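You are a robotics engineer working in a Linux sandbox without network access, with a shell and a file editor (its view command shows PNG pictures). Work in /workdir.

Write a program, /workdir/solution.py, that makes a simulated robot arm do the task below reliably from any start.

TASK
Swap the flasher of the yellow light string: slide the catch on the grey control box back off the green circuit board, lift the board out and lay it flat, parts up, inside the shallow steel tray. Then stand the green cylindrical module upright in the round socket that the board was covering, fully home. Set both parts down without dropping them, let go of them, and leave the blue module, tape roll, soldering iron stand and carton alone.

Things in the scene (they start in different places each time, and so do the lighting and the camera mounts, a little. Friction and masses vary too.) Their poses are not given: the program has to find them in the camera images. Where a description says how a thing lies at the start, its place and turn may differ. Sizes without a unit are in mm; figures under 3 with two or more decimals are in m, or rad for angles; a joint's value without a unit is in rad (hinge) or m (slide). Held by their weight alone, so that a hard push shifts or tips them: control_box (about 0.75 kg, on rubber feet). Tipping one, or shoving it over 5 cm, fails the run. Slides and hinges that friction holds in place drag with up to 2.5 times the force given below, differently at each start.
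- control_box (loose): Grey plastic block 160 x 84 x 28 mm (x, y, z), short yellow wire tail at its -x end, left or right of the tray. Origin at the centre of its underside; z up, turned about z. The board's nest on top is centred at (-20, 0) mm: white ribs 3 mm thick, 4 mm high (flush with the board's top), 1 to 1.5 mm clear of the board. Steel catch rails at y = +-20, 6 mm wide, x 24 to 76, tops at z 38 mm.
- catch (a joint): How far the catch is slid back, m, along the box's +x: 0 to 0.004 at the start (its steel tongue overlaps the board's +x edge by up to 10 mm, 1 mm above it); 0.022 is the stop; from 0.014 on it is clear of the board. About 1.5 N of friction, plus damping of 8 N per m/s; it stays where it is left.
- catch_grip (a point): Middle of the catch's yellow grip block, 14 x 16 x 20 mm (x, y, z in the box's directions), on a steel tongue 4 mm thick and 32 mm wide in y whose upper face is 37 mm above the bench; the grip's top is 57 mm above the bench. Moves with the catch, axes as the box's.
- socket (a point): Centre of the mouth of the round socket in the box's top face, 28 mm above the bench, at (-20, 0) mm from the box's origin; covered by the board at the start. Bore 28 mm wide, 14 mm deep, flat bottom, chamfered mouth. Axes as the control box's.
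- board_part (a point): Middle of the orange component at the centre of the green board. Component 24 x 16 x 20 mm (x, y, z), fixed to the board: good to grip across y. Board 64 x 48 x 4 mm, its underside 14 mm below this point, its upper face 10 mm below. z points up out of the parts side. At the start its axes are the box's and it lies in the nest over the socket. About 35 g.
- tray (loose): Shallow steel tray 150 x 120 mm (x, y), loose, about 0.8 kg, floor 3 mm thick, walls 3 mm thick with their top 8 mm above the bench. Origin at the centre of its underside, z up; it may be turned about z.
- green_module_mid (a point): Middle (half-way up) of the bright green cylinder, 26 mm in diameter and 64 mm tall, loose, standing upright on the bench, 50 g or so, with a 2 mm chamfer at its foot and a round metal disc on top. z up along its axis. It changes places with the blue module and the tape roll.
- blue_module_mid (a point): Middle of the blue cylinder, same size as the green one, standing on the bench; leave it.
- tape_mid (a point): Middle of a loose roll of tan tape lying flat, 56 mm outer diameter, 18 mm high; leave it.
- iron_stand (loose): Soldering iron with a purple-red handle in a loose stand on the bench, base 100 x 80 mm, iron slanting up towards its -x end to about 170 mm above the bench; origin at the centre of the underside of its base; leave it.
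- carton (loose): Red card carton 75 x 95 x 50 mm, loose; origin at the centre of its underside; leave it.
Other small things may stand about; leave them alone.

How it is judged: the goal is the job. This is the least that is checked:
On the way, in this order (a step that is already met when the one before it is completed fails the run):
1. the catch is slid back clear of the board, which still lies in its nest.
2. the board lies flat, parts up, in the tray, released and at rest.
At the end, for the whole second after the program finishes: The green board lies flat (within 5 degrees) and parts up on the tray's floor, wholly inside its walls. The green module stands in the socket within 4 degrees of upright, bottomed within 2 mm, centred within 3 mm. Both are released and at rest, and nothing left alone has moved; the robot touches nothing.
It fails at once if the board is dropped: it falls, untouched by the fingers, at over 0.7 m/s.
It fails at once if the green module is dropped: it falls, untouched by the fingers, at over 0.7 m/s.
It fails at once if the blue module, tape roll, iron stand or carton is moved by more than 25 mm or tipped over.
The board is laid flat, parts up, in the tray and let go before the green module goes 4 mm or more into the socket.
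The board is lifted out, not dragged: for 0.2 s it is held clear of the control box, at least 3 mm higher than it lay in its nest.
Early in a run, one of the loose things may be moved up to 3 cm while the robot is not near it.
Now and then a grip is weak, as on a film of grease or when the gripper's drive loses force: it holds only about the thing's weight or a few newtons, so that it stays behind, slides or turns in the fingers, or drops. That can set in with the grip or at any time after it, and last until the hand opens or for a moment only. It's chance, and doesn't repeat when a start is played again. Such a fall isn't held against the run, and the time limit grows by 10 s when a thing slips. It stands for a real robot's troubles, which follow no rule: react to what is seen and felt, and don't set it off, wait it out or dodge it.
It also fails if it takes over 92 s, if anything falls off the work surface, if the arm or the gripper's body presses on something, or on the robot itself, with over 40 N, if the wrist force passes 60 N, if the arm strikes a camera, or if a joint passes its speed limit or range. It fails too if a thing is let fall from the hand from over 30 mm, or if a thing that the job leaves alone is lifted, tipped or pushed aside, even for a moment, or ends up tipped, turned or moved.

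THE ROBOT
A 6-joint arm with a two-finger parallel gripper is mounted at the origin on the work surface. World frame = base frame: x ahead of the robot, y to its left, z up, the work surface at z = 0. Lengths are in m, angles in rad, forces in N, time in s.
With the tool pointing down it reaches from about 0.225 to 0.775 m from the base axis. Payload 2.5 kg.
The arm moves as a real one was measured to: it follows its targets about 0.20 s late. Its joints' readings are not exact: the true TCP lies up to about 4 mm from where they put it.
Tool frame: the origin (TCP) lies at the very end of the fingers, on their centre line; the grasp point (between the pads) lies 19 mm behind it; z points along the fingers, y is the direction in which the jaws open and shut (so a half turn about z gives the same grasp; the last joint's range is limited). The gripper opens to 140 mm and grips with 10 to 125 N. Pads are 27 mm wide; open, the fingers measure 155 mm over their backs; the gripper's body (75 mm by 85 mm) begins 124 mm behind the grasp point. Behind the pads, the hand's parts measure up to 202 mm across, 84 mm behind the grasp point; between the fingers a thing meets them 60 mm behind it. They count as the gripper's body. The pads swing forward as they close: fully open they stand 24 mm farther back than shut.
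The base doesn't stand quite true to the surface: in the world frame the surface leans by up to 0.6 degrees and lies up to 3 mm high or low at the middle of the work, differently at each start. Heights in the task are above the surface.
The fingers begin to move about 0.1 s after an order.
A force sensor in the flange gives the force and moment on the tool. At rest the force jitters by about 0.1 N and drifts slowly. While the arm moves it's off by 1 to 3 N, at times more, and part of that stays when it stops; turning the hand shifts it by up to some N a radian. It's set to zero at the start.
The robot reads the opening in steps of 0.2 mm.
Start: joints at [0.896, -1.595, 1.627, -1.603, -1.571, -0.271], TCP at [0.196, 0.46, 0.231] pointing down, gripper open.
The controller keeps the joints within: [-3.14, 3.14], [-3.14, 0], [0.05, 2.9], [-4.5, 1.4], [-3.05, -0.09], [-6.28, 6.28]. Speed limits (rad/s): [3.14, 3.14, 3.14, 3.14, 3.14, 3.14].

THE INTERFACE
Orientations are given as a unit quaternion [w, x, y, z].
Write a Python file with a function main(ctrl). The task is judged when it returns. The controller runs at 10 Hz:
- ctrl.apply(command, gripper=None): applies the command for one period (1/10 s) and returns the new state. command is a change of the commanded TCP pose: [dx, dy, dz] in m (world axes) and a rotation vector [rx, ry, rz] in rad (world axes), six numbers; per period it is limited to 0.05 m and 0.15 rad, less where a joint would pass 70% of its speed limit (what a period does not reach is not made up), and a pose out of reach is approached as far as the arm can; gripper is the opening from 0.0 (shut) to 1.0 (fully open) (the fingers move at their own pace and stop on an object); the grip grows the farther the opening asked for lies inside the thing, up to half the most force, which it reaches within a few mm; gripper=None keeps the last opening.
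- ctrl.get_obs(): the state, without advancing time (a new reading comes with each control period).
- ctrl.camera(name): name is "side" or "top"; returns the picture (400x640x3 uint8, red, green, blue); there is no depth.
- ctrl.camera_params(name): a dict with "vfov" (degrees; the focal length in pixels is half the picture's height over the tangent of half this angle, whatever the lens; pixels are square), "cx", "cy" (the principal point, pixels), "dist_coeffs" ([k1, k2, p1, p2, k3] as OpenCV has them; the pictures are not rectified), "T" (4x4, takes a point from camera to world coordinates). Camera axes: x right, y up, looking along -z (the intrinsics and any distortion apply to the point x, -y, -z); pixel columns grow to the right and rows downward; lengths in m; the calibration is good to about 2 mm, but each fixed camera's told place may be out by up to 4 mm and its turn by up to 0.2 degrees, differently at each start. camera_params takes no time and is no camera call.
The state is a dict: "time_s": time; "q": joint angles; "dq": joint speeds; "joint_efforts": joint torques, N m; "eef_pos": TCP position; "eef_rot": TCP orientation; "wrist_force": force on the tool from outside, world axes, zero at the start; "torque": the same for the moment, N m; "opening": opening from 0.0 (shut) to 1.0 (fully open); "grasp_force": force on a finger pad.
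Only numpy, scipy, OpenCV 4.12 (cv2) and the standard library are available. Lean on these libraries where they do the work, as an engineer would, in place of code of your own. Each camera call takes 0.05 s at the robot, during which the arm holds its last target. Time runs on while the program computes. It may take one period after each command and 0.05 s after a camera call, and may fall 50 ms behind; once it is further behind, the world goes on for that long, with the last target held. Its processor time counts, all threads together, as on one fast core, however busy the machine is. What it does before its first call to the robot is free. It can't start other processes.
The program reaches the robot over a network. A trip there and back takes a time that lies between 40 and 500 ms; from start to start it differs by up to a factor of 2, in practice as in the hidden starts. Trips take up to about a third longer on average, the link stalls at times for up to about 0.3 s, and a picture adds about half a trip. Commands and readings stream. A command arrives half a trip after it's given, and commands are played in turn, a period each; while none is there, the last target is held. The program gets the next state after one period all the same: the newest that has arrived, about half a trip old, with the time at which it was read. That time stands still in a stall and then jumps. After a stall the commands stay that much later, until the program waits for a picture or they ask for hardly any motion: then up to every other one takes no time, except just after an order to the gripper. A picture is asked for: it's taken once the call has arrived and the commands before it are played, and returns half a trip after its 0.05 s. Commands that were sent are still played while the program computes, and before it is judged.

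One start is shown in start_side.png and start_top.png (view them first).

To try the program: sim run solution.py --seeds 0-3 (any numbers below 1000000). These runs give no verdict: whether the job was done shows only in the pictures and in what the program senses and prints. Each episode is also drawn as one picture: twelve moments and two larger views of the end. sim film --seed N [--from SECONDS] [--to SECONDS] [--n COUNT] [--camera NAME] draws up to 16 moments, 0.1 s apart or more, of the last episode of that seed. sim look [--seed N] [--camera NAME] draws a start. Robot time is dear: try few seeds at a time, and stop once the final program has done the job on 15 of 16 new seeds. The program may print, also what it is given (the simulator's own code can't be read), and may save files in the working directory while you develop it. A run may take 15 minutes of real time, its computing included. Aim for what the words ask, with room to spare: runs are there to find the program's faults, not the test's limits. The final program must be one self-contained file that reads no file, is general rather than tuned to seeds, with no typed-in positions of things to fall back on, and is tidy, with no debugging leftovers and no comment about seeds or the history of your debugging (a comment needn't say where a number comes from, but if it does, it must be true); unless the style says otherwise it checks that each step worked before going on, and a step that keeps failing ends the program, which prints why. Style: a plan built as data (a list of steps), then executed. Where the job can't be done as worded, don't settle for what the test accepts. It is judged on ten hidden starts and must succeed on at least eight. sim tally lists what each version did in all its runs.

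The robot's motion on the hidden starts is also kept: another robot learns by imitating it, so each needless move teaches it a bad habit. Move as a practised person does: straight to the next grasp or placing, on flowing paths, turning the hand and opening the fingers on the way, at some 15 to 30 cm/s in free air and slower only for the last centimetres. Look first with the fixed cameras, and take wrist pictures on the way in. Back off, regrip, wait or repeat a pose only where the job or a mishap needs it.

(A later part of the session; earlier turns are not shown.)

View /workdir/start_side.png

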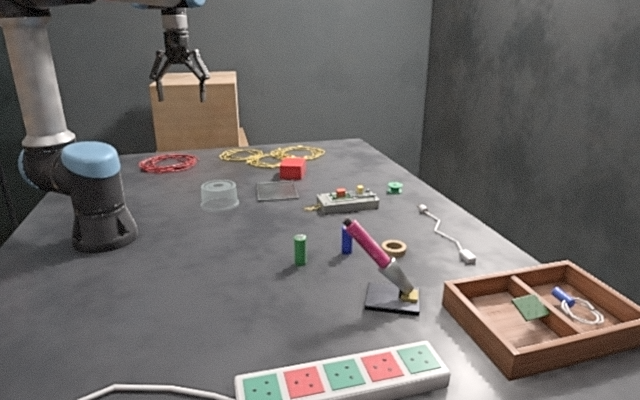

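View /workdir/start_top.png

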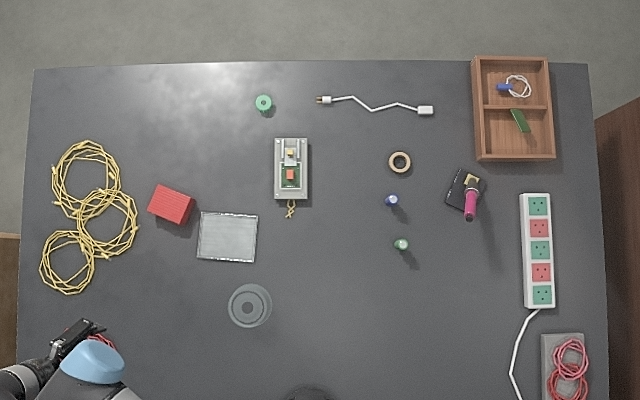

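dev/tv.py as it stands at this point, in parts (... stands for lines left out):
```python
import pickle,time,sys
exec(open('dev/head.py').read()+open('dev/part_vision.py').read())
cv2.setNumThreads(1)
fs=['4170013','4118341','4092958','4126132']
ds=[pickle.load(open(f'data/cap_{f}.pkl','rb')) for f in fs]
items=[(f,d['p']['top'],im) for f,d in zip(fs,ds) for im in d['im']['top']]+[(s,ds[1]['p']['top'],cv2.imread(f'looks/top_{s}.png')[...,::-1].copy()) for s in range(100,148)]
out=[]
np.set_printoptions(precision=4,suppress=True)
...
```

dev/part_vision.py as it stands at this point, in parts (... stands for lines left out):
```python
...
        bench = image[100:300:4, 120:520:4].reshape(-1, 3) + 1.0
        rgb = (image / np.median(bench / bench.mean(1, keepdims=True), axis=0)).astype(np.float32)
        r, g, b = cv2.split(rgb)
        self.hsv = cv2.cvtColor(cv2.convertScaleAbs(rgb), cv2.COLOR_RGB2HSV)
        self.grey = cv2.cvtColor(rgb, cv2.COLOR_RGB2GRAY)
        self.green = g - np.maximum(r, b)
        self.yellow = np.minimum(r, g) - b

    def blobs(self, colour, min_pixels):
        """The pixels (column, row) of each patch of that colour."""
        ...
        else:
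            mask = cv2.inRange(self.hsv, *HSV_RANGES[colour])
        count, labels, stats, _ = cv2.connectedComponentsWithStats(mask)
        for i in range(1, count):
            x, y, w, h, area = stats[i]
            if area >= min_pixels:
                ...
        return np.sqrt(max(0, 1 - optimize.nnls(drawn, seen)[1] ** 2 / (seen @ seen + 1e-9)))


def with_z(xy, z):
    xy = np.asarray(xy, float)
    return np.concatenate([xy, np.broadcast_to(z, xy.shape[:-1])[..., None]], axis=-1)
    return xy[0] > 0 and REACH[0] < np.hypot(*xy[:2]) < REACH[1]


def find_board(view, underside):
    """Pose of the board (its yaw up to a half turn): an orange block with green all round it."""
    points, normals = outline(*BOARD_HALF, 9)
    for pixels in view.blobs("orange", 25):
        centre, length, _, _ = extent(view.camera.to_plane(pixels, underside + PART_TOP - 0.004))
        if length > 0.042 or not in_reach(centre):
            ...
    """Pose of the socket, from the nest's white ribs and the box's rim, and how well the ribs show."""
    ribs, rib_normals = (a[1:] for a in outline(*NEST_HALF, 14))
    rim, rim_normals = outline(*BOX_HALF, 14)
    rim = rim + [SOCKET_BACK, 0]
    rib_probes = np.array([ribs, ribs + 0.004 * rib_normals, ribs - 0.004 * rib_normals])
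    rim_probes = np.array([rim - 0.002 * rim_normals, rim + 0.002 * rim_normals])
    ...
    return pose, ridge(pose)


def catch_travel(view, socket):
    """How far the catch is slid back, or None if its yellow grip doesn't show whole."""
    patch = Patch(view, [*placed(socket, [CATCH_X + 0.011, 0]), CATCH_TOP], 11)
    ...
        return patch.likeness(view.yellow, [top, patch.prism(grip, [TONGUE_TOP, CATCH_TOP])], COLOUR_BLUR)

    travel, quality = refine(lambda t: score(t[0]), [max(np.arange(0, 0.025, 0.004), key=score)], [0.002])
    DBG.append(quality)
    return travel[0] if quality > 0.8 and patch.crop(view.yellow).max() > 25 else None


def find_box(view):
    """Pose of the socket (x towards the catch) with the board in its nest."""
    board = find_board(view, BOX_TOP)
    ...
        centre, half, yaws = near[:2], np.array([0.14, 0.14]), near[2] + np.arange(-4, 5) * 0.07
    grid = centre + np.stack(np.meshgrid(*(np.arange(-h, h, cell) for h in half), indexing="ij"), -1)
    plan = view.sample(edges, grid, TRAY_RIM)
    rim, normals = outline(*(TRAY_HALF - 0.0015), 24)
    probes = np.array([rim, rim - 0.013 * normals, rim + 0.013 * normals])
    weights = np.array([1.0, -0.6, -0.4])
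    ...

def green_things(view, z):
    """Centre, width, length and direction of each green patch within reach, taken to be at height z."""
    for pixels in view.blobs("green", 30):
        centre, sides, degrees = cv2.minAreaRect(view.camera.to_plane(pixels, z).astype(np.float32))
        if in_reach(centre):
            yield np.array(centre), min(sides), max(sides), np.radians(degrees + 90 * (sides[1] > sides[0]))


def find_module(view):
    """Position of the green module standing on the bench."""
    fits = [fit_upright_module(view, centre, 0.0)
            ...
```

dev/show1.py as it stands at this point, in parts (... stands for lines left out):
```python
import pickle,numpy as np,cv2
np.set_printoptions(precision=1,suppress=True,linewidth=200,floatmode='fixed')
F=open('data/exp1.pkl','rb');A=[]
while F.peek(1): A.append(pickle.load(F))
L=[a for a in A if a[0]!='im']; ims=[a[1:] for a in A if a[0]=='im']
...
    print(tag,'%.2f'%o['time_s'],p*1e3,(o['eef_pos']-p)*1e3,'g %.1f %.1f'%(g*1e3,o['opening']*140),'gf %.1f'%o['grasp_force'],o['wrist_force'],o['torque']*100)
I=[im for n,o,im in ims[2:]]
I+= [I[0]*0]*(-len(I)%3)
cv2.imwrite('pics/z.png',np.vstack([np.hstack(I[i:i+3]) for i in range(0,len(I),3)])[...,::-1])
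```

```bash
cd /workdir; cat > dev/head.py <<'E'
"""Swap the flasher: slide the catch back, move the board to the tray, stand the green module in the socket.

Things are found with the top camera. The first touch of a finger on the catch tells how far the arm's
frame lies from the camera's, and both parts are set down by feel. The job is the list PLAN at the end.
Lengths are in m, angles in rad, forces in N; a pose on the bench is (x, y, yaw).
"""
from collections import Counter, deque, namedtuple

import cv2
import numpy as np
from scipy import ndimage, optimize
from scipy.spatial.transform import Rotation

# The things. Positions on the box are measured from the socket, heights from the bench.
BOX_HALF, BOX_MIDDLE, BOX_TOP = np.array([0.080, 0.042]), np.array([0.020, 0.0]), 0.028
NEST_HALF = np.array([0.03475, 0.02675])
SOCKET_FLOOR = 0.014
CATCH_HALF, CATCH_X, CATCH_TOP, TONGUE_TOP = np.array([0.007, 0.008]), 0.055, 0.057, 0.037
CATCH_GOAL, CATCH_CLEAR = 0.0195, 0.0155
BOARD_HALF, BOARD_THICK = np.array([0.032, 0.024]), 0.004
PART_WIDTH, PART_TOP = 0.016, 0.024
TRAY_HALF, TRAY_WALL, TRAY_RIM, TRAY_FLOOR = np.array([0.075, 0.060]), 0.003, 0.008, 0.003
MODULE_RADIUS, MODULE_HEIGHT, MODULE_CAP_RADIUS = 0.013, 0.064, 0.010
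IRON_HANDLE_HEIGHTS = (0.071, 0.147)
CORNERS = np.array([[1, 1], [1, -1], [-1, -1], [-1, 1]])

# The robot.
PERIOD = 0.1
REACH = (0.225, 0.775)
FULL_OPENING = 0.140
WRIST_HEIGHT, WRIST_INSET, WRIST_OFFSET = 0.344, 0.100, 0.134
# The hand, opened for the module, as boxes: half sizes across and along the jaws, and the span behind the TCP.
HAND_BOXES = [(0.014, 0.034, 0.0, 0.050), (0.020, 0.055, 0.050, 0.075), (0.020, 0.080, 0.075, 0.143),
              (0.045, 0.045, 0.143, 0.400)]

# Motion.
CRUISE, ACCELERATION, TURN_RATE, CORNER_RADIUS = 0.27, 0.7, 1.2, 0.045
NEAR_SPEED, TOUCH_SPEED = 0.06, 0.012
BUMP_FORCE, TOUCH_FORCE = 10.0, 2.0
FINGER_GAP, SQUEEZE = 0.010, 0.002
CATCH_GRIP_HEIGHT, BOARD_GRIP_HEIGHT, MODULE_GRIP_HEIGHT = 0.046, 0.012, 0.034
CLEAR_HEIGHT, LOOK_HEIGHT = 0.085, 0.200

COLOUR_BLUR = 1.2
MAX_TRIES = 4


class Mishap(Exception):
    """A step didn't work; redo names the step to go back to, if not the step's usual one."""

    def __init__(self, reason, redo=None):
        super().__init__(reason)
        self.redo = redo


E
python3 - <<'E'
s=open('dev/part_vision.py').read()
a=s.index('def with_z'); b=s.index('def find_board')
geom=s[a:b]; s=s[:a]+s[b:]
s='# ---------------------------------------------------------------- geometry\n\n'+geom+'''def inside(pose, half, xy):
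    """Whether all the points lie in the rectangle of that pose and half size."""
    return bool(np.all(np.abs(placed([0, 0, -pose[2]], xy - pose[:2])) < half))


'''+s
s=s.replace("        self.hsv = cv2.cvtColor(cv2.convertScaleAbs(rgb), cv2.COLOR_RGB2HSV)\n","")
s=s.replace("        self.yellow = np.minimum(r, g) - b\n","""        self.blue = b - np.maximum(r, g)
        self.yellow = np.minimum(r, g) - b
        self.purple = np.minimum(r, b) - g
        hsv = cv2.cvtColor(cv2.convertScaleAbs(rgb), cv2.COLOR_RGB2HSV)
        self.orange = cv2.inRange(hsv, (2, 80, 110), (16, 255, 255))
""")
a=s.index('    def blobs'); b=s.index('        for i in range(1, count)')
s=s[:a]+'''    @staticmethod
    def blobs(channel, threshold, min_pixels):
        """The pixels (column, row) of each patch where the channel passes the threshold."""
        mask = (cv2.GaussianBlur(channel, (0, 0), 0.7) > threshold).astype(np.uint8)
        count, labels, stats, _ = cv2.connectedComponentsWithStats(mask)
'''+s[b:]
s=s.replace('view.blobs("orange", 25)','view.blobs(view.orange, 127, 25)').replace('view.blobs("green", 30)','view.blobs(view.green, 6, 30)')
s=s.replace("rim + [SOCKET_BACK, 0]","rim + BOX_MIDDLE").replace("    DBG.append(quality)\n","").replace("TRAY_HALF - 0.0015","TRAY_HALF - TRAY_WALL / 2")
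a=s.index('def find_box')
s=s[:a]+'''def catch_shift(before, after, socket, travel):
    """How far the catch, which stood at travel, has slid between two side views, or None if it doesn't show."""
    patch = Patch(after, [*placed(socket, [CATCH_X + 0.011, 0]), CATCH_TOP - 0.010], 11)
    change = after.yellow - before.yellow

    def grip(x, z):
        return patch.prism(placed(socket, CORNERS * CATCH_HALF + [CATCH_X + x, 0]), [TONGUE_TOP + z, CATCH_TOP + z])

    # The first view fixes where this camera sees the grip, which takes out its calibration error.
    (x, z), quality = refine(lambda p: patch.likeness(before.yellow, [grip(*p)], COLOUR_BLUR), [travel, 0], [0.003, 0.003])
    start = grip(x, z)

    def score(shift):
        return patch.likeness(after.yellow, [grip(x + shift, z)], COLOUR_BLUR)

    (shift,), quality_after = refine(lambda s: score(s[0]), [max(np.arange(0, 0.025, 0.004), key=score)], [0.002])
    print('DBG catch_shift', round(x-travel,4), round(z,4), round(quality,2), round(shift,4), round(quality_after,2))
    return shift if min(quality, quality_after) > 0.75 else None


'''+s[a:]
s=s.replace("    change = after.yellow - before.yellow\n","").replace("    start = grip(x, z)\n","")
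a=s.index('def find_module')
s=s[:a]+'''def find_standing_module(view, height_at):
    """Position of the upright green module's foot (x, y, z); height_at(xy) gives the height of what it stands on."""
    fits = []
    for centre, width, length, _ in green_things(view, MODULE_HEIGHT / 2):
        if 0.018 < width < 0.044 and length < 0.070:
            base = height_at(centre)
            guess = view.camera.to_plane(view.camera.project([*centre, MODULE_HEIGHT / 2]), base + MODULE_HEIGHT / 2)
            xy, quality = fit_upright_module(view, guess, base)
            fits.append((quality, np.r_[xy, base]))
    quality, foot = max(fits, key=lambda fit: fit[0], default=(0, None))
    return foot if quality > 0.78 else None


def find_blue_module(view):
    """Balls (x, y, z, radius) that cover the blue module."""
    for pixels in sorted(view.blobs(view.blue, 10, 30), key=len, reverse=True):
        centre, length, width, _ = extent(view.camera.to_plane(pixels, MODULE_HEIGHT / 2))
        if in_reach(centre) and width > 0.022 and length < 0.065:
            return np.array([[*centre, z, MODULE_RADIUS + 0.002] for z in (0.015, 0.035, 0.055)])
    return None


def find_iron(view):
    """Balls (x, y, z, radius) that cover the soldering iron, which slants up from its brass holder."""
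    handles = [p for p in view.blobs(view.purple, 12, 120) if view.camera.to_plane(p.mean(0), 0.1)[0] > REACH[0]]
    if not handles:
        return None
    middle, length, _, direction = extent(max(handles, key=len).astype(float))
    ends = middle + np.outer([-0.5, 0.5], length * heading(direction))
    along = np.linspace(-0.7, 1.2, 12)[:, None]
    lines = []
    for pixels in (ends, ends[::-1]):
        low, high = (np.r_[view.camera.to_plane(p, z), z] for p, z in zip(pixels, IRON_HANDLE_HEIGHTS))
        lines.append(low + along * (high - low))
    line = max(lines, key=lambda l: view.sample(view.yellow, l[0, :2] + circle(0.012), l[0, 2]).mean())
    return np.c_[line, np.full(len(line), 0.018)]


def arm_hides(camera, tcp, points):
    """Whether the arm, with the hand pointing down at tcp, hides any of the points from the camera."""
    swing = np.arctan2(tcp[1], tcp[0]) - np.arcsin(WRIST_OFFSET / np.hypot(*tcp[:2]))
    outward, left, up = np.r_[heading(swing), 0], np.r_[heading(swing + np.pi / 2), 0], np.array([0, 0, 1.0])
    wrist = tcp + WRIST_HEIGHT * up
    knuckle = wrist - WRIST_INSET * outward
    forearm = knuckle - WRIST_OFFSET * left
    limbs = [(tcp, tcp + 0.06 * up, 0.035), (tcp + 0.10 * up, tcp + 0.12 * up, 0.065), (tcp + 0.14 * up, wrist + 0.05 * up, 0.045),
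             (wrist, knuckle, 0.045), (knuckle + 0.01 * left, forearm - 0.02 * left, 0.050),
             (forearm, forearm - 0.38 * outward + 0.10 * up, 0.045)]
    rays = np.reshape(points, (-1, 3)) - camera.centre
    rays = rays / np.linalg.norm(rays, axis=1, keepdims=True)
    return any(np.linalg.norm(np.cross((np.linspace(a, b, 10) - camera.centre)[:, None], rays), axis=-1).min() < radius
               for a, b, radius in limbs)


'''
open('dev/part_vision.py','w').write(s)

s=open('dev/part_arm.py').read()
s+='''

def timed(points, lengths, top_speed, start_speed, end_speed, slow_start, slow_end):
    """The distance along a path at the end of each period. slow_start and slow_end are (length, speed)."""
    ds = lengths[1]
    bend = np.linalg.norm(np.gradient(np.gradient(points, ds, axis=0), ds, axis=0), axis=1)
    speed = np.minimum(top_speed, np.sqrt(ACCELERATION / (ndimage.uniform_filter1d(bend, 9) + 1e-6)))
    speed = np.where(lengths < slow_start[0], np.minimum(speed, slow_start[1]), speed)
    speed = np.where(lengths > lengths[-1] - slow_end[0], np.minimum(speed, slow_end[1]), speed)
    speed[0], speed[-1] = start_speed, end_speed
    gain = 2 * ACCELERATION * lengths
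    squared = np.minimum(np.minimum.accumulate(speed ** 2 - gain) + gain,
                         np.minimum.accumulate((speed ** 2 + gain)[::-1])[::-1] - gain)
    speed = np.sqrt(np.maximum(squared, 0))
    times = np.r_[0, np.cumsum(2 * ds / (speed[1:] + speed[:-1]))]
    return np.interp(np.linspace(0, times[-1], int(np.ceil(times[-1] / PERIOD)) + 1)[1:], times, lengths)


def clearance(tcp, orientation, balls):
    """The least gap between the hand and the balls (x, y, z, radius)."""
    local = orientation.inv().apply(balls[:, :3] - tcp)
    gaps = [np.linalg.norm(np.maximum(np.abs(local + [0, 0, (near + far) / 2]) - [x, y, (far - near) / 2], 0), axis=1)
            for x, y, near, far in HAND_BOXES]
    return np.min(gaps - balls[:, 3])


class Arm:
    """Streams poses to the controller, and keeps the pose last commanded and the latest readings."""

    def __init__(self, ctrl):
        self.ctrl = ctrl
        self.state = ctrl.get_obs()
        self.position = np.array(self.state["eef_pos"], float)
        self.orientation = Rotation.from_quat(self.state["eef_rot"], scalar_first=True)
        self.wrenches = deque([self.wrench] * 8, maxlen=8)

    @property
    def wrench(self):
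        return np.r_[self.state["wrist_force"], self.state["torque"]]

    @property
    def opening(self):
        return self.state["opening"] * FULL_OPENING

    @property
    def holding(self):
        return self.state["grasp_force"] > 0.5

    @property
    def yaw(self):
        x_axis = self.orientation.apply([1, 0, 0])
        return np.arctan2(x_axis[1], x_axis[0])

    def nearest_yaw(self, yaw, period=np.pi):
        return self.yaw + wrap(yaw - self.yaw, period)

    def resting_wrench(self):
        return np.median(np.array(self.wrenches)[-5:], axis=0)

    def step(self, position=None, orientation=None, opening=None):
        position = self.position if position is None else np.array(position, float)
        orientation = self.orientation if orientation is None else orientation
        command = np.r_[position - self.position, (orientation * self.orientation.inv()).as_rotvec()]
        self.state = self.ctrl.apply(command, None if opening is None else opening / FULL_OPENING)
        self.position, self.orientation = position, orientation
        self.wrenches.append(self.wrench)

    def halt(self):
        """Stop where the arm is, not at the target it lags behind."""
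        back = self.state["eef_pos"] - self.position
        self.step(self.position + back * min(1, 0.025 / (np.linalg.norm(back) + 1e-9)))

    def settle(self, tolerance=0.0015):
        for _ in range(10):
            if np.linalg.norm(self.state["eef_pos"] - self.position) < tolerance:
                break
            self.step()

    def route(self, corners, orientation=None, start_speed=0.0, end_speed=0.0, slow_start=(0, 0), slow_end=(0, 0),
              turn_between=(0.0, 0.0)):
        """The pose for each period of a smooth move by way of the corners. The hand turns on the way, except in
        the first and last stretch, whose lengths are turn_between."""
        points, lengths = rounded_path([self.position, *corners], CORNER_RADIUS)
        turn = np.zeros(3) if orientation is None else (orientation * self.orientation.inv()).as_rotvec()
        first, last = np.minimum(turn_between, 0.3 * lengths[-1])
        span = lengths[-1] - first - last
        top_speed = min(CRUISE, TURN_RATE * span / (1.5 * np.linalg.norm(turn) + 1e-9))
        along = timed(points, lengths, top_speed, min(start_speed, top_speed), end_speed, slow_start, slow_end)
        positions = np.array([np.interp(along, lengths, axis) for axis in points.T]).T
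        return [(p, Rotation.from_rotvec(turn * u) * self.orientation)
                for p, u in zip(positions, smoothstep((along - first) / span))]

    def follow(self, poses, opening=None, carrying=None):
        """Play a route. A bump, or the loss of the thing named by carrying, is a mishap."""
        for position, orientation in poses:
            rest = self.resting_wrench()
            self.step(position, orientation, opening)
            opening = None
            if np.linalg.norm(self.wrench[:3] - rest[:3]) > BUMP_FORCE:
                self.halt()
                raise Mishap("the hand bumped into something")
            if carrying and not self.holding:
                self.brake(poses, position)
                raise Mishap(f"the {carrying} slipped out of the fingers")

    def brake(self, poses, position):
        """Come to rest from that position on the route."""
        index = next(i for i, pose in enumerate(poses) if pose[0] is position)
        stride = poses[min(index + 1, len(poses) - 1)][0] - position
        for share in (0.6, 0.3):
            self.step(self.position + share * stride * [1, 1, stride[2] > 0])

    def close_on(self, width, name):
        """Close on a thing that is free to centre itself between the fingers."""
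        for opening in np.arange(self.opening - 0.006, width, -0.006):
            self.step(opening=opening)
        self.squeeze(width, name)

    def close_by_feel(self, width, name):
        """Close on a thing that is fixed. If one finger touches first, centre the hand on the thing; return that shift."""
        jaws = self.orientation.apply([0, 1, 0])
        rest, shift = self.wrench, np.zeros(3)
        for opening in np.arange(self.opening - 0.0025, width - 0.003, -0.0025):
            self.step(opening=max(opening, width))
            # The wrist's moment shows a sideways push on the fingertips more finely than its force does.
            push = np.cross([0, 0, 1], self.wrench[3:] - rest[3:]) @ jaws / WRIST_HEIGHT
            print('DBG feel %.1f %.2f'%(self.opening*1e3,push))
            if abs(push) > 0.5:
                shift = jaws * (np.sign(push) * max(self.opening - width, 0) / 2 + push / 5000)
                self.step(self.position + shift, opening=self.opening)
                self.settle(0.001)
                break
        self.squeeze(width, name)
        return shift

    def squeeze(self, width, name):
        for _ in range(8):
            self.step(opening=width - SQUEEZE)
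            if self.state["grasp_force"] > 8:
                return
        if not self.holding:
            raise Mishap(f"the fingers closed without meeting the {name}")

    def release(self, opening):
        for _ in range(8):
            self.step(opening=opening)
            if self.opening > opening - 0.006:
                break
        self.wrenches.extend([self.wrench] * 5)

    def lower_to_touch(self, lowest, rest=None):
        """Go down slowly until something bears the hand. Returns the wrench it had in free air, or None at lowest."""
        while self.state["eef_pos"][2] > lowest + 0.001 and self.position[2] > lowest - 0.004:
            free = np.median(np.array(self.wrenches)[:-1], axis=0) if rest is None else rest
            self.step(self.position - [0, 0, TOUCH_SPEED * PERIOD])
            if self.wrench[2] - free[2] > TOUCH_FORCE:
                self.step([*self.position[:2], min(self.state["eef_pos"][2] - 0.0005, self.position[2] + 0.004)])
                if self.wrench[2] - free[2] > 0.6 * TOUCH_FORCE:
                    return free
        self.halt()
        return None

    def contact_point(self, free, depth):
        """Where, sideways from the hand's axis, the held thing bears, at that depth below the TCP."""
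        loads = [self.wrench - free]
        for _ in range(2):
            self.step()
            loads.append(self.wrench - free)
        fx, fy, fz, mx, my, _ = np.mean(loads, axis=0)
        lever = WRIST_HEIGHT + depth
        print('DBG contact',np.round(loads,2).tolist())
        return np.array([-my - lever * fx, mx - lever * fy]) / max(fz, TOUCH_FORCE)


'''
open('dev/part_arm.py','w').write(s)
E
cat > dev/part_job.py <<'E'
# ---------------------------------------------------------------- the job

class Job:
    """What is known of the scene, in the top camera's frame, and the steps of the plan."""

    def __init__(self, ctrl):
        self.ctrl, self.arm = ctrl, Arm(ctrl)
        self.cameras = {name: Camera(ctrl.camera_params(name)) for name in ("top", "side")}
        self.socket = self.tray = self.board = self.module = self.blue = self.iron = None
        self.travel = self.side_view = None
        self.board_height = BOX_TOP
        self.module_is_fresh = False
        self.offset = np.zeros(2)

    # ---- looking

    def picture(self, name="top"):
        return View(self.cameras[name], self.ctrl.camera(name))

    def at(self, xy, z):
        """The arm's coordinates for a place seen by the top camera."""
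        return np.r_[np.asarray(xy[:2]) + self.offset, z]

    def in_view(self, points, tcp=None):
        return not arm_hides(self.cameras["top"], self.arm.state["eef_pos"] if tcp is None else tcp, points)

    def box_points(self):
        return with_z(placed(self.socket, np.r_[CORNERS * NEST_HALF, [[0, 0], [CATCH_X + 0.02, 0]]]), BOX_TOP)

    @staticmethod
    def surroundings(xy, radius):
        return with_z(np.r_[[xy[:2]], xy[:2] + circle(radius, 8)], BOX_TOP)

    def height_at(self, xy):
        """The height of the surface that a thing lying at xy rests on."""
        if inside(np.r_[placed(self.socket, BOX_MIDDLE), self.socket[2]], BOX_HALF, xy):
            return BOX_TOP
        return TRAY_FLOOR if inside(self.tray, TRAY_HALF, xy) else 0.0

    def track_box(self, view):
        """Follow the box, if it shows, with the board in its nest."""
        socket = find_box(view)
        if socket is not None:
            self.socket, self.travel = socket, catch_travel(view, socket)
            self.board, self.board_height = socket, BOX_TOP
        print('DBG box',socket,self.travel)
        return socket is not None

    def track_open_box(self, view):
        """Follow the box, if it shows, by its nest and rim alone."""
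        if self.in_view(self.box_points()):
            socket, quality = search_nest(view, self.socket)
            print('DBG openbox',socket-self.socket,quality)
            if quality > 0.25:
                self.socket = socket

    def track_loose_things(self, view):
        """Follow the tray, the modules and the iron, as far as they show."""
        tray, share = find_tray(view, self.tray)
        if share > 0.6:
            self.tray = tray
        module = find_standing_module(view, self.height_at)
        print('DBG t=%.1f tray'%self.arm.state['time_s'],tray,round(share,2),'module',module,module is not None and self.in_view(self.surroundings(module, 0.018)))
        if module is not None and self.in_view(self.surroundings(module, 0.018)):
            self.module, self.module_is_fresh = module, True
        for name, find in (("blue", find_blue_module), ("iron", find_iron)):
            balls = getattr(self, name)
            if balls is None or self.in_view(balls[:, :3]):
                found = find(view)
                setattr(self, name, balls if found is None else found)

    def step_aside(self, points, height=LOOK_HEIGHT):
        """Rise, move the least that lets the top camera see the points, and look."""
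        here = self.arm.position
        height = max(height, here[2])
        spots = (np.r_[here[:2] + step, height] for radius in np.arange(0, 0.5, 0.03) for step in circle(radius))
        spot = next((s for s in spots if s[0] > 0.15 and 0.33 < np.hypot(*s[:2]) < 0.70 and self.in_view(points, s)), None)
        if spot is None:
            raise Mishap("the arm has nowhere to stand out of the camera's way")
        if np.linalg.norm(spot - here) > 0.001:
            self.arm.follow(self.arm.route([[*here[:2], max(here[2], height - 0.03)], spot]))
        self.arm.settle(0.008)
        return self.picture()

    # ---- moving

    def hop(self, target, height, yaw, **how):
        """A route up to that height, across, and down to the target."""
        here = self.arm.position
        corners = [[*here[:2], max(height, here[2])], [*target[:2], height], target]
        return self.arm.route(corners, pointing_down(yaw), turn_between=(0.035, 0.035), **how)

    def obstacles(self):
        rim = placed(self.socket, outline(*BOX_HALF, 6)[0].reshape(-1, 2) + BOX_MIDDLE)
        box = np.c_[with_z(rim, BOX_TOP - 0.010), np.full(len(rim), 0.010)]
        return np.concatenate([balls for balls in (box, self.blue, self.iron) if balls is not None])

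    def roomiest_yaw(self, tcp):
        """The yaw nearest to the box's that leaves the hand room to come down at tcp."""
        balls, box_yaw = self.obstacles(), self.arm.nearest_yaw(self.socket[2])

        def merit(turn):
            room = min(clearance(tcp + [0, 0, lift], pointing_down(box_yaw + turn), balls) for lift in (0, 0.03, 0.06, 0.09))
            return min(room, 0.030) - 0.004 * abs(turn)

        turn = max(np.radians(np.arange(-90, 91, 10)), key=merit)
        print('DBG yaw',turn,merit(turn),merit(0))
        return self.arm.nearest_yaw(box_yaw + turn)

    # ---- steps

    def survey(self):
        view = self.picture()
        self.side_view = self.picture("side")
        if not self.track_box(view):
            raise Mishap("the control box with its board isn't to be seen")
        self.tray, share = find_tray(view)
        if share < 0.7:
            raise Mishap("the tray isn't to be seen")
        self.track_loose_things(view)
        if self.module is None:
            raise Mishap("the green module isn't to be seen")

    def look_for_box(self):
        self.arm.release(2 * CATCH_HALF[1] + 2 * FINGER_GAP)
        if not self.track_box(self.step_aside(self.box_points())):
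            raise Mishap("the control box with its board isn't to be seen")
        self.side_view = self.picture("side")

    def grip_catch(self):
        arm, width = self.arm, 2 * CATCH_HALF[1]

        def approach(start_speed):
            grip = self.at(placed(self.socket, [CATCH_X + self.travel, 0]), CATCH_GRIP_HEIGHT)
            return arm.route([grip + [0, 0, 0.055], grip], pointing_down(arm.nearest_yaw(self.socket[2])),
                             start_speed=start_speed, slow_end=(0.015, NEAR_SPEED), turn_between=(0, 0.05))

        # The box may have been moved meanwhile: look again at the last point from which it shows.
        poses = approach(0.0)
        shows = [i for i, (p, _) in enumerate(poses)
                 if np.linalg.norm(p - poses[-1][0]) > 0.12 and self.in_view(self.box_points(), p)]
        last = max(shows, default=-1)
        arm.follow(poses[:last + 1], width + 2 * FINGER_GAP)
        if shows:
            before = self.socket
            self.track_box(self.picture())
            if np.linalg.norm((self.socket - before)[:2]) > 0.002:
                self.side_view = self.picture("side")
            poses = approach(0.15)
        arm.follow(poses)
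        arm.settle()
        self.offset += arm.close_by_feel(width, "catch")[:2]
        print('DBG offset',self.offset)

    def slide_catch(self):
        arm = self.arm
        stroke = (CATCH_GOAL - max(self.travel, 0)) * np.r_[heading(self.socket[2]), 0]
        arm.follow(arm.route([arm.position + stroke], slow_end=(0.03, 0.035)), carrying="catch")
        arm.settle(0.001)
        arm.release(PART_WIDTH + 2 * FINGER_GAP)

    def reach_board(self):
        arm = self.arm
        grip = self.at(self.board, self.board_height + BOARD_GRIP_HEIGHT)
        height = CATCH_TOP + 0.020 if np.linalg.norm((grip - arm.position)[:2]) < 0.1 else CLEAR_HEIGHT
        arm.follow(self.hop(grip, height, arm.nearest_yaw(self.board[2]), slow_end=(0.012, NEAR_SPEED)),
                   PART_WIDTH + 2 * FINGER_GAP)

    def check_catch(self):
        """Check with the side camera that the catch went along with the fingers. If the view is blocked,
        the careful lift of the board is the check."""
        if self.travel < CATCH_CLEAR:
            shift = catch_shift(self.side_view, self.picture("side"), self.socket, self.travel)
            if shift is not None and max(self.travel, 0) + shift < CATCH_CLEAR:
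                raise Mishap("the catch stayed behind")
            self.travel = CATCH_GOAL

    def grip_board(self):
        self.module_is_fresh = False
        self.track_loose_things(self.picture())
        self.arm.settle()
        self.arm.close_on(PART_WIDTH, "board's component")

    def carry_board(self):
        arm = self.arm
        start, rest = arm.position, arm.wrench
        above = self.at(self.tray, TRAY_FLOOR + BOARD_GRIP_HEIGHT + 0.007)
        poses = self.hop(above, CLEAR_HEIGHT + BOARD_GRIP_HEIGHT, arm.nearest_yaw(self.tray[2], np.pi / 2),
                         end_speed=TOUCH_SPEED, slow_start=(0.006, 0.02), slow_end=(0.010, NEAR_SPEED))
        lifting = next(i for i, (p, _) in enumerate(poses) if p[2] > start[2] + 0.012)
        for pose in poses[:lifting]:
            arm.follow([pose], carrying="board")
            if rest[2] - arm.wrench[2] > 7:
                arm.step(start)
                raise Mishap("the board is still held in its nest", redo="look for the box")
        arm.follow(poses[lifting:], carrying="board")

    def lay_board(self):
        arm = self.arm
        r=arm.lower_to_touch(TRAY_FLOOR + BOARD_GRIP_HEIGHT - 0.007)
        print('DBG lay',r is not None,arm.state['eef_pos'][2]-TRAY_FLOOR-BOARD_GRIP_HEIGHT,arm.state['grasp_force'])
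        arm.release(2 * MODULE_RADIUS + 2 * FINGER_GAP)
        self.board, self.board_height = np.r_[self.tray[:2], arm.yaw], TRAY_FLOOR

    def locate_board(self, view):
        """Find the board wherever it lies; returns whether it shows."""
        board = find_board(view, BOX_TOP / 2)
        if board is not None:
            height = self.height_at(board[:2])
            board = find_board(view, height)
            if board is not None:
                self.board, self.board_height = board, height
        return board is not None

    def board_in_tray(self):
        return inside(self.tray, TRAY_HALF - TRAY_WALL - 0.002, placed(self.board, CORNERS * BOARD_HALF))

    def look_for_board(self):
        self.arm.release(PART_WIDTH + 2 * FINGER_GAP)
        view = self.step_aside(np.r_[self.surroundings(self.arm.position, 0.08), self.surroundings(self.board, 0.04)])
        self.track_loose_things(view)
        if not self.locate_board(view):
            raise Mishap("the board isn't to be seen lying parts up")
        return "reach the module" if self.board_in_tray() else None

    def reach_module(self):
        arm = self.arm
        if self.in_view(self.surroundings(self.module, 0.018)) and arm.position[2] < CLEAR_HEIGHT:
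            self.track_loose_things(self.picture())
        if not self.module_is_fresh:
            self.track_loose_things(self.step_aside(self.surroundings(self.module, 0.05), CLEAR_HEIGHT + 0.03))
        if not self.module_is_fresh:
            raise Mishap("the green module isn't to be seen")
        grip = self.at(self.module, self.module[2] + MODULE_GRIP_HEIGHT)
        arm.follow(self.hop(grip, self.module[2] + CLEAR_HEIGHT + 0.02, self.roomiest_yaw(grip), slow_end=(0.036, 1.5 * NEAR_SPEED)),
                   2 * MODULE_RADIUS + 2 * FINGER_GAP)

    def check_board(self):
        view = self.picture()
        self.track_open_box(view)
        if self.in_view(self.surroundings(self.board, 0.045)):
            tray, share = find_tray(view, self.tray)
            self.tray = tray if share > 0.6 else self.tray
            if not (self.locate_board(view) and self.board_in_tray()):
                raise Mishap("the board doesn't lie in the tray")
            print('DBG board',self.board-self.tray)

    def grip_module(self):
        self.arm.settle()
        self.arm.close_on(2 * MODULE_RADIUS, "green module")

    def carry_module(self):
        arm = self.arm
        above = self.at(self.socket, BOX_TOP + MODULE_GRIP_HEIGHT + 0.006)
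        arm.follow(self.hop(above, CLEAR_HEIGHT + MODULE_GRIP_HEIGHT, arm.nearest_yaw(self.socket[2]),
                            end_speed=TOUCH_SPEED, slow_end=(0.015, 0.7 * NEAR_SPEED)), carrying="green module")

    def seat_module(self):
        """Lower the module until it bottoms. Where it meets the socket's rim, move away from the point of contact."""
        arm, home, free = self.arm, SOCKET_FLOOR + MODULE_GRIP_HEIGHT, None
        for _ in range(6):
            free = arm.lower_to_touch(home - 0.007, free)
            print('DBG seat',free is not None,arm.state['eef_pos'][2]-home,arm.state['grasp_force'])
            if free is None or arm.state["eef_pos"][2] < home + 0.006:
                break
            contact = arm.contact_point(free, MODULE_GRIP_HEIGHT)
            print('DBG rim',contact)
            if np.linalg.norm(contact) < 0.004:
                break
            arm.step(np.r_[arm.position[:2] - 0.002 * contact / np.linalg.norm(contact), arm.state["eef_pos"][2] + 0.001])
            arm.step()
            arm.step()
        arm.release(2 * MODULE_RADIUS + 2 * FINGER_GAP)

    def check_module(self):
        view = self.step_aside(self.surroundings(self.socket, 0.035), 0.15)
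        self.track_open_box(view)
        xy, quality = fit_upright_module(view, self.socket[:2], SOCKET_FLOOR)
        print('DBG final',xy-self.socket[:2],quality)
        if quality < 0.6 or np.linalg.norm(xy - self.socket[:2]) > 0.003:
            raise Mishap("the green module doesn't stand in the socket")

    def look_for_module(self):
        self.arm.release(2 * MODULE_RADIUS + 2 * FINGER_GAP)
        self.module_is_fresh = False
        view = self.step_aside(np.r_[self.surroundings(self.arm.position, 0.08), self.surroundings(self.module, 0.03)])
        self.track_loose_things(view)
        if not self.module_is_fresh:
            raise Mishap("the green module isn't to be seen standing")


# After a mishap the plan goes on from the step named by redo. A remedy is a step that runs only when gone back to.
Step = namedtuple("Step", "name action redo remedy", defaults=[False])

PLAN = [
    Step("survey the bench", Job.survey, "survey the bench"),
    Step("look for the box", Job.look_for_box, "look for the box", remedy=True),
    Step("grip the catch", Job.grip_catch, "look for the box"),
    Step("slide the catch back", Job.slide_catch, "look for the box"),
    Step("look for the board", Job.look_for_board, "look for the board", remedy=True),
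    Step("reach the board", Job.reach_board, "look for the board"),
    Step("check the catch", Job.check_catch, "look for the box"),
    Step("grip the board", Job.grip_board, "look for the board"),
    Step("carry the board", Job.carry_board, "look for the board"),
    Step("lay the board in the tray", Job.lay_board, "look for the board"),
    Step("look for the module", Job.look_for_module, "look for the module", remedy=True),
    Step("reach the module", Job.reach_module, "look for the module"),
    Step("check the board", Job.check_board, "look for the board"),
    Step("grip the module", Job.grip_module, "look for the module"),
    Step("carry the module", Job.carry_module, "look for the module"),
    Step("seat the module", Job.seat_module, "look for the module"),
    Step("withdraw and check the module", Job.check_module, "look for the module"),
]


def execute(plan, job):
    """Run the steps in turn. An action may return the name of the step to go on with."""
    index_of = {step.name: i for i, step in enumerate(plan)}
    failures, index = Counter(), 0
    while index < len(plan):
        step = plan[index]
        try:
            print('DBG %.1f'%job.arm.state['time_s'],step.name)
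            following = step.action(job)
        except Mishap as mishap:
            failures[step.name] += 1
            print(f"Step '{step.name}' failed: {mishap}.")
            if failures[step.name] == MAX_TRIES:
                print(f"Giving up after {MAX_TRIES} tries.")
                return
            following = mishap.redo or step.redo
        if following:
            index = index_of[following]
        else:
            index = next((i for i in range(index + 1, len(plan)) if not plan[i].remedy), len(plan))
    print("Done: the board lies in the tray and the green module stands in the socket.")


def main(ctrl):
    execute(PLAN, Job(ctrl))
E
python3 - <<'E'
s=open('dev/part_vision.py').read()
a=s.index('def catch_travel')
s=s[:a]+'''def search_nest(view, near):
    """As fit_nest, for a box that may have been moved by some centimetres: starts from the socket's dark bore."""
    steps = np.arange(-0.036, 0.037, 0.003)
    centres = near[:2] + np.stack(np.meshgrid(steps, steps), -1).reshape(-1, 1, 2)
    bore, surround = (view.sample(view.grey, centres + circle(r, 10), BOX_TOP) for r in (0.009, 0.020))
    darkest = np.argmax(np.percentile(surround, 20, axis=1) - bore.mean(1))
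    return fit_nest(view, [*centres[darkest, 0], near[2]])


'''+s[a:]
open('dev/part_vision.py','w').write(s)
E
cat > dev/logtail.py <<'E'


import pickle as _pk
_main = main
class _Rec:
    def __init__(s, c):
        s.c = c; p = {n: c.camera_params(n) for n in ('top', 'side')}
        fn = '/workdir/data/run_%d.pkl' % abs(int(p['top']['T'][0][3] * 1e7)); s.F = open(fn, 'wb', buffering=0); _pk.dump(('par', p), s.F)
        global print
        _p = print; _p(fn)
        def print(*a):
            t = ' '.join(map(str, a)); _pk.dump(('txt', t), s.F)
            if not t.startswith('DBG'): _p(t)
    def get_obs(s): return s.c.get_obs()
    def camera_params(s, n): return s.c.camera_params(n)
    def camera(s, n):
        im = s.c.camera(n); _pk.dump(('im', n, s.c.get_obs(), im), s.F); return im
    def apply(s, cmd, g=None):
        o = s.c.apply(cmd, g); _pk.dump(('st', cmd, g, o), s.F); return o
def main(ctrl):
    np.set_printoptions(precision=4, suppress=True)
    _main(_Rec(ctrl))
E
cat > dev/build.sh <<'E'
cd /workdir; cat dev/head.py dev/part_vision.py dev/part_arm.py dev/part_job.py > dev/src.py; cat dev/src.py dev/logtail.py > dev/dbg.py
E
cat > dev/log.py <<'E'
import pickle,sys,glob,os,numpy as np
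def load(f):
    F=open(f,'rb');A=[]
    try:
        while F.peek(1): A.append(pickle.load(F))
    except Exception: pass
    return A
if __name__=='__main__':
    np.set_printoptions(precision=1,suppress=True,linewidth=200,floatmode='fixed')
    if sys.argv[1].startswith('-'): fs=sorted(glob.glob('data/run_*'),key=os.path.getmtime)[int(sys.argv[1]):]
    else: fs=['data/run_%s.pkl'%sys.argv[1]]
    t0,t1=map(float,sys.argv[2:4]) if len(sys.argv)>2 else (0,-1)
    for f in fs:
        print('==',f); t=0; p=None
        for a in load(f):
            if a[0]=='txt' and (t1<0 or t0<=t<=t1): print(a[1].replace('DBG ',''))
            if a[0]=='im' and p is None: p=a[2]['eef_pos'].copy()
            if a[0]=='st':
                o=a[3];t=o['time_s'];p=p+a[1][:3]
                if t0<=t<=t1: print('  %.2f'%t,p*1e3,(o['eef_pos']-p)*1e3,'v%.0f'%(np.linalg.norm(a[1][:3])*1e4),'g',a[2] and round(a[2]*140,1),'%.1f gf %.1f'%(o['opening']*140,o['grasp_force']),o['wrist_force'],o['torque']*100)
E
sh dev/build.sh; cat > dev/t4.py <<'E'
import pickle,sys; sys.path.insert(0,'dev')
from src import *
from log import load
np.set_printoptions(precision=4,suppress=True,linewidth=200)
d=pickle.load(open('data/cap_4092958.pkl','rb')); cam=Camera(d['p']['top']); sc=Camera(d['p']['side'])
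A=[a for a in load('data/exp1.pkl') if a[0]=='im']
box=find_box(View(cam,A[0][3])); out=[]
print(catch_shift(View(sc,A[1][3]),View(sc,A[6][3]),box,.002),catch_shift(View(sc,A[1][3]),View(sc,A[3][3]),box,.002))
for _,n,o,im in A:
    if n!='top': continue
    v=View(cam,im); s,q=search_nest(v,box+[.02,-.015,.05]); print(s-box,q,fit_upright_module(v,box[:2],.014)[0]-box[:2],fit_upright_module(v,box[:2],.014)[1])
    im=im.copy()
    for x in np.arange(.25,.8,.015):
        for y in np.arange(-.5,.5,.015):
            if arm_hides(cam,o['eef_pos'],[x,y,.03]): u=cam.project([x,y,.03]).astype(int); im[u[1],u[0]]=(255,0,0)
    out.append(im)
cv2.imwrite('pics/z.png',np.vstack([np.hstack(out[i:i+3]) for i in(1,4)])[...,::-1])
for s in range(100,148):
    v=View(cam,cv2.imread(f'looks/top_{s}.png')[...,::-1].copy()); b=find_blue_module(v); i=find_iron(v); m=find_standing_module(v,lambda p:0)
    print(s,find_box(v) is not None,m,b if b is None else b[0,:2],i if i is None else (i[0,:2],i[-1,:2]))
E
python3 dev/t4.py
```

View /workdir/pics/z.png

```text
DBG catch_shift -0.0057 0.0063 0.88 0.0181 0.88
DBG catch_shift -0.0057 0.0063 0.88 -0.0012 0.86
0.018125000000000002 -0.0011875
[ 0.0279 -0.0032 -0.0122] 0.501876 [-0.0088 -0.0041] 0.1446508276692964
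[ 0.0492 -0.008   0.0262] 0.0542252 [-0.0015 -0.0058] 0.17748575053368104
[ 0.0339 -0.0349  0.0042] 0.11292175 [0. 0.] 1.3039224215269915e-07
[ 0.0005 -0.0001 -0.0052] 0.88143396 [0.0147 0.0086] 0.22301850070461374
[ 0.0004 -0.0002 -0.0025] 0.91182834 [0.001 0.003] 0.20894174021335948
[ 0.0362 -0.0179 -0.079 ] 0.1719744 [0.0056 0.0009] 0.45199217848491235
[ 0.0047 -0.012   0.0025] 0.53646874 [ 0.0006 -0.0003] 0.6094116285790341
100 True [ 0.4806 -0.1873  0.    ] [ 0.5715 -0.2348] (array([ 0.6705, -0.3888]), array([ 0.5295, -0.3444]))
101 True [ 0.6722 -0.3409  0.    ] [ 0.6402 -0.2919] (array([ 0.6718, -0.4301]), array([ 0.5382, -0.4782]))
102 True [ 0.5997 -0.1804  0.    ] [ 0.4682 -0.1747] (array([ 0.6549, -0.385 ]), array([ 0.5156, -0.3785]))
103 True [ 0.718 -0.208  0.   ] [ 0.4492 -0.2289] (array([ 0.6527, -0.407 ]), array([ 0.5204, -0.3316]))
104 True [ 0.491  -0.2143  0.    ] [ 0.6647 -0.2082] (array([ 0.6268, -0.3816]), array([ 0.4925, -0.4344]))
105 True [ 0.5832 -0.2957  0.    ] [ 0.5186 -0.2135] (array([ 0.5722, -0.4441]), array([ 0.4282, -0.4581]))
106 True [ 0.4684 -0.2092  0.    ] [ 0.5514 -0.2308] (array([ 0.5697, -0.3941]), array([ 0.4383, -0.4509]))
107 True [ 0.654  -0.2083  0.    ] [ 0.469  -0.2248] (array([ 0.6752, -0.3864]), array([ 0.5432, -0.3415]))
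108 True [ 0.3734 -0.3555  0.    ] [ 0.6161 -0.2796] (array([ 0.624 , -0.4046]), array([ 0.4807, -0.4175]))
109 True [ 0.5579 -0.1412  0.    ] [ 0.4885 -0.1913] (array([ 0.6309, -0.3407]), array([ 0.4989, -0.3945]))
110 True [ 0.7047 -0.1552  0.    ] [ 0.5164 -0.2812] (array([ 0.683 , -0.3718]), array([ 0.5608, -0.4373]))
111 True [ 0.4632 -0.2812  0.    ] [ 0.4341 -0.2169] (array([ 0.5581, -0.4248]), array([ 0.4137, -0.4125]))
112 True [ 0.5341 -0.2061  0.    ] [ 0.6504 -0.2279] (array([ 0.5777, -0.3854]), array([ 0.433 , -0.3877]))
113 True [ 0.3974 -0.2655  0.    ] [ 0.5911 -0.2684] (array([ 0.6071, -0.4576]), array([ 0.4662, -0.4575]))
114 True [ 0.4688 -0.2667  0.    ] [ 0.5743 -0.2522] (array([ 0.6465, -0.4478]), array([ 0.4975, -0.3971]))
115 True [ 0.5489 -0.3362  0.    ] [ 0.6983 -0.1953] (array([ 0.604 , -0.4616]), array([ 0.4552, -0.423 ]))
116 True [ 0.6691 -0.1887  0.    ] [ 0.5495 -0.2167] (array([ 0.605 , -0.4437]), array([ 0.4608, -0.4726]))
117 True [ 0.6159 -0.2134  0.    ] [ 0.5127 -0.2779] (array([ 0.5984, -0.4753]), array([ 0.4629, -0.4086]))
118 True [ 0.703  -0.2756  0.    ] [ 0.7294 -0.2142] (array([ 0.6023, -0.4358]), array([ 0.4631, -0.3756]))
119 True [ 0.4594 -0.194   0.    ] [ 0.442  -0.2567] (array([ 0.6468, -0.3784]), array([ 0.5228, -0.4524]))
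120 True [ 0.5552 -0.2118  0.    ] [ 0.5121 -0.2688] (array([ 0.6416, -0.3462]), array([ 0.5057, -0.3867]))
121 True [ 0.5046 -0.2924  0.    ] [ 0.4164 -0.2625] (array([ 0.6445, -0.3989]), array([ 0.5021, -0.3892]))
122 True [ 0.6976 -0.1118  0.    ] [ 0.4767 -0.2484] (array([ 0.6757, -0.3424]), array([ 0.5535, -0.4067]))
123 True [ 0.458 -0.341  0.   ] [ 0.6603 -0.2649] (array([ 0.6011, -0.3849]), array([ 0.4626, -0.4229]))
124 True [ 0.5946 -0.2532  0.    ] [ 0.5629 -0.2023] (array([ 0.6365, -0.3983]), array([ 0.4978, -0.4473]))
125 True [ 0.5098 -0.3465  0.    ] [ 0.5424 -0.2198] (array([ 0.5667, -0.429 ]), array([ 0.4284, -0.4583]))
126 True [ 0.7008 -0.1862  0.    ] [ 0.4408 -0.2496] (array([ 0.6649, -0.3979]), array([ 0.5185, -0.3997]))
127 True [ 0.559  -0.1291  0.    ] [ 0.5227 -0.2039] (array([ 0.6537, -0.3856]), array([ 0.5122, -0.3797]))
128 True [ 0.6323 -0.1757  0.    ] [ 0.4933 -0.201 ] (array([ 0.5787, -0.4483]), array([ 0.4429, -0.4086]))
129 True [ 0.5548 -0.2453  0.    ] [ 0.6407 -0.262 ] (array([ 0.6281, -0.4235]), array([ 0.4881, -0.3905]))
130 True [ 0.5212 -0.2958  0.    ] [ 0.5263 -0.2121] (array([ 0.5952, -0.3771]), array([ 0.4561, -0.3829]))
131 True [ 0.6795 -0.3142  0.    ] [ 0.5929 -0.2854] (array([ 0.6387, -0.4242]), array([ 0.4958, -0.4535]))
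132 True [ 0.4986 -0.3261  0.    ] [ 0.5237 -0.2333] (array([ 0.5995, -0.4307]), array([ 0.4618, -0.3843]))
133 True [ 0.5858 -0.2835  0.    ] [ 0.4058 -0.2167] (array([ 0.6935, -0.4232]), array([ 0.5506, -0.4234]))
134 True [ 0.5629 -0.2845  0.    ] [ 0.4686 -0.2577] (array([ 0.6736, -0.3778]), array([ 0.5287, -0.3553]))
135 True [ 0.4464 -0.3044  0.    ] [ 0.6658 -0.1969] (array([ 0.6841, -0.3495]), array([ 0.5413, -0.3565]))
136 True [ 0.5708 -0.3015  0.    ] [ 0.6975 -0.2354] (array([ 0.6416, -0.4401]), array([ 0.4946, -0.4101]))
137 True [ 0.4795 -0.3485  0.    ] [ 0.6894 -0.2546] (array([ 0.5754, -0.5009]), array([ 0.4473, -0.4186]))
138 True [ 0.4379 -0.2396  0.    ] [ 0.5917 -0.1707] (array([ 0.696 , -0.3479]), array([ 0.5565, -0.3158]))
139 True [ 0.5536 -0.2262  0.    ] [ 0.4327 -0.1916] (array([ 0.6604, -0.3999]), array([ 0.53 , -0.327]))
140 True [ 0.4363 -0.1235  0.    ] [ 0.4661 -0.2463] (array([ 0.6268, -0.3417]), array([ 0.4911, -0.4057]))
141 True [ 0.5956 -0.1981  0.    ] [ 0.5915 -0.2596] (array([ 0.6108, -0.4035]), array([ 0.4604, -0.3786]))
142 True [ 0.3695 -0.33    0.    ] [ 0.6026 -0.2455] (array([ 0.7443, -0.4009]), array([ 0.5962, -0.4253]))
143 True [ 0.6458 -0.3657  0.    ] [ 0.6447 -0.2599] (array([ 0.6039, -0.5113]), array([ 0.4643, -0.475 ]))
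144 True [ 0.4344 -0.2393  0.    ] [ 0.6622 -0.1864] (array([ 0.6518, -0.3908]), array([ 0.5104, -0.4235]))
145 True [ 0.6394 -0.2075  0.    ] [ 0.5133 -0.2094] (array([ 0.6711, -0.3774]), array([ 0.5281, -0.3948]))
146 True [ 0.6546 -0.2743  0.    ] [ 0.4609 -0.2299] (array([ 0.5987, -0.3775]), array([ 0.4655, -0.4314]))
147 True [ 0.4554 -0.1889  0.    ] [ 0.6772 -0.2558] (array([ 0.6185, -0.4217]), array([ 0.4751, -0.4248]))
```

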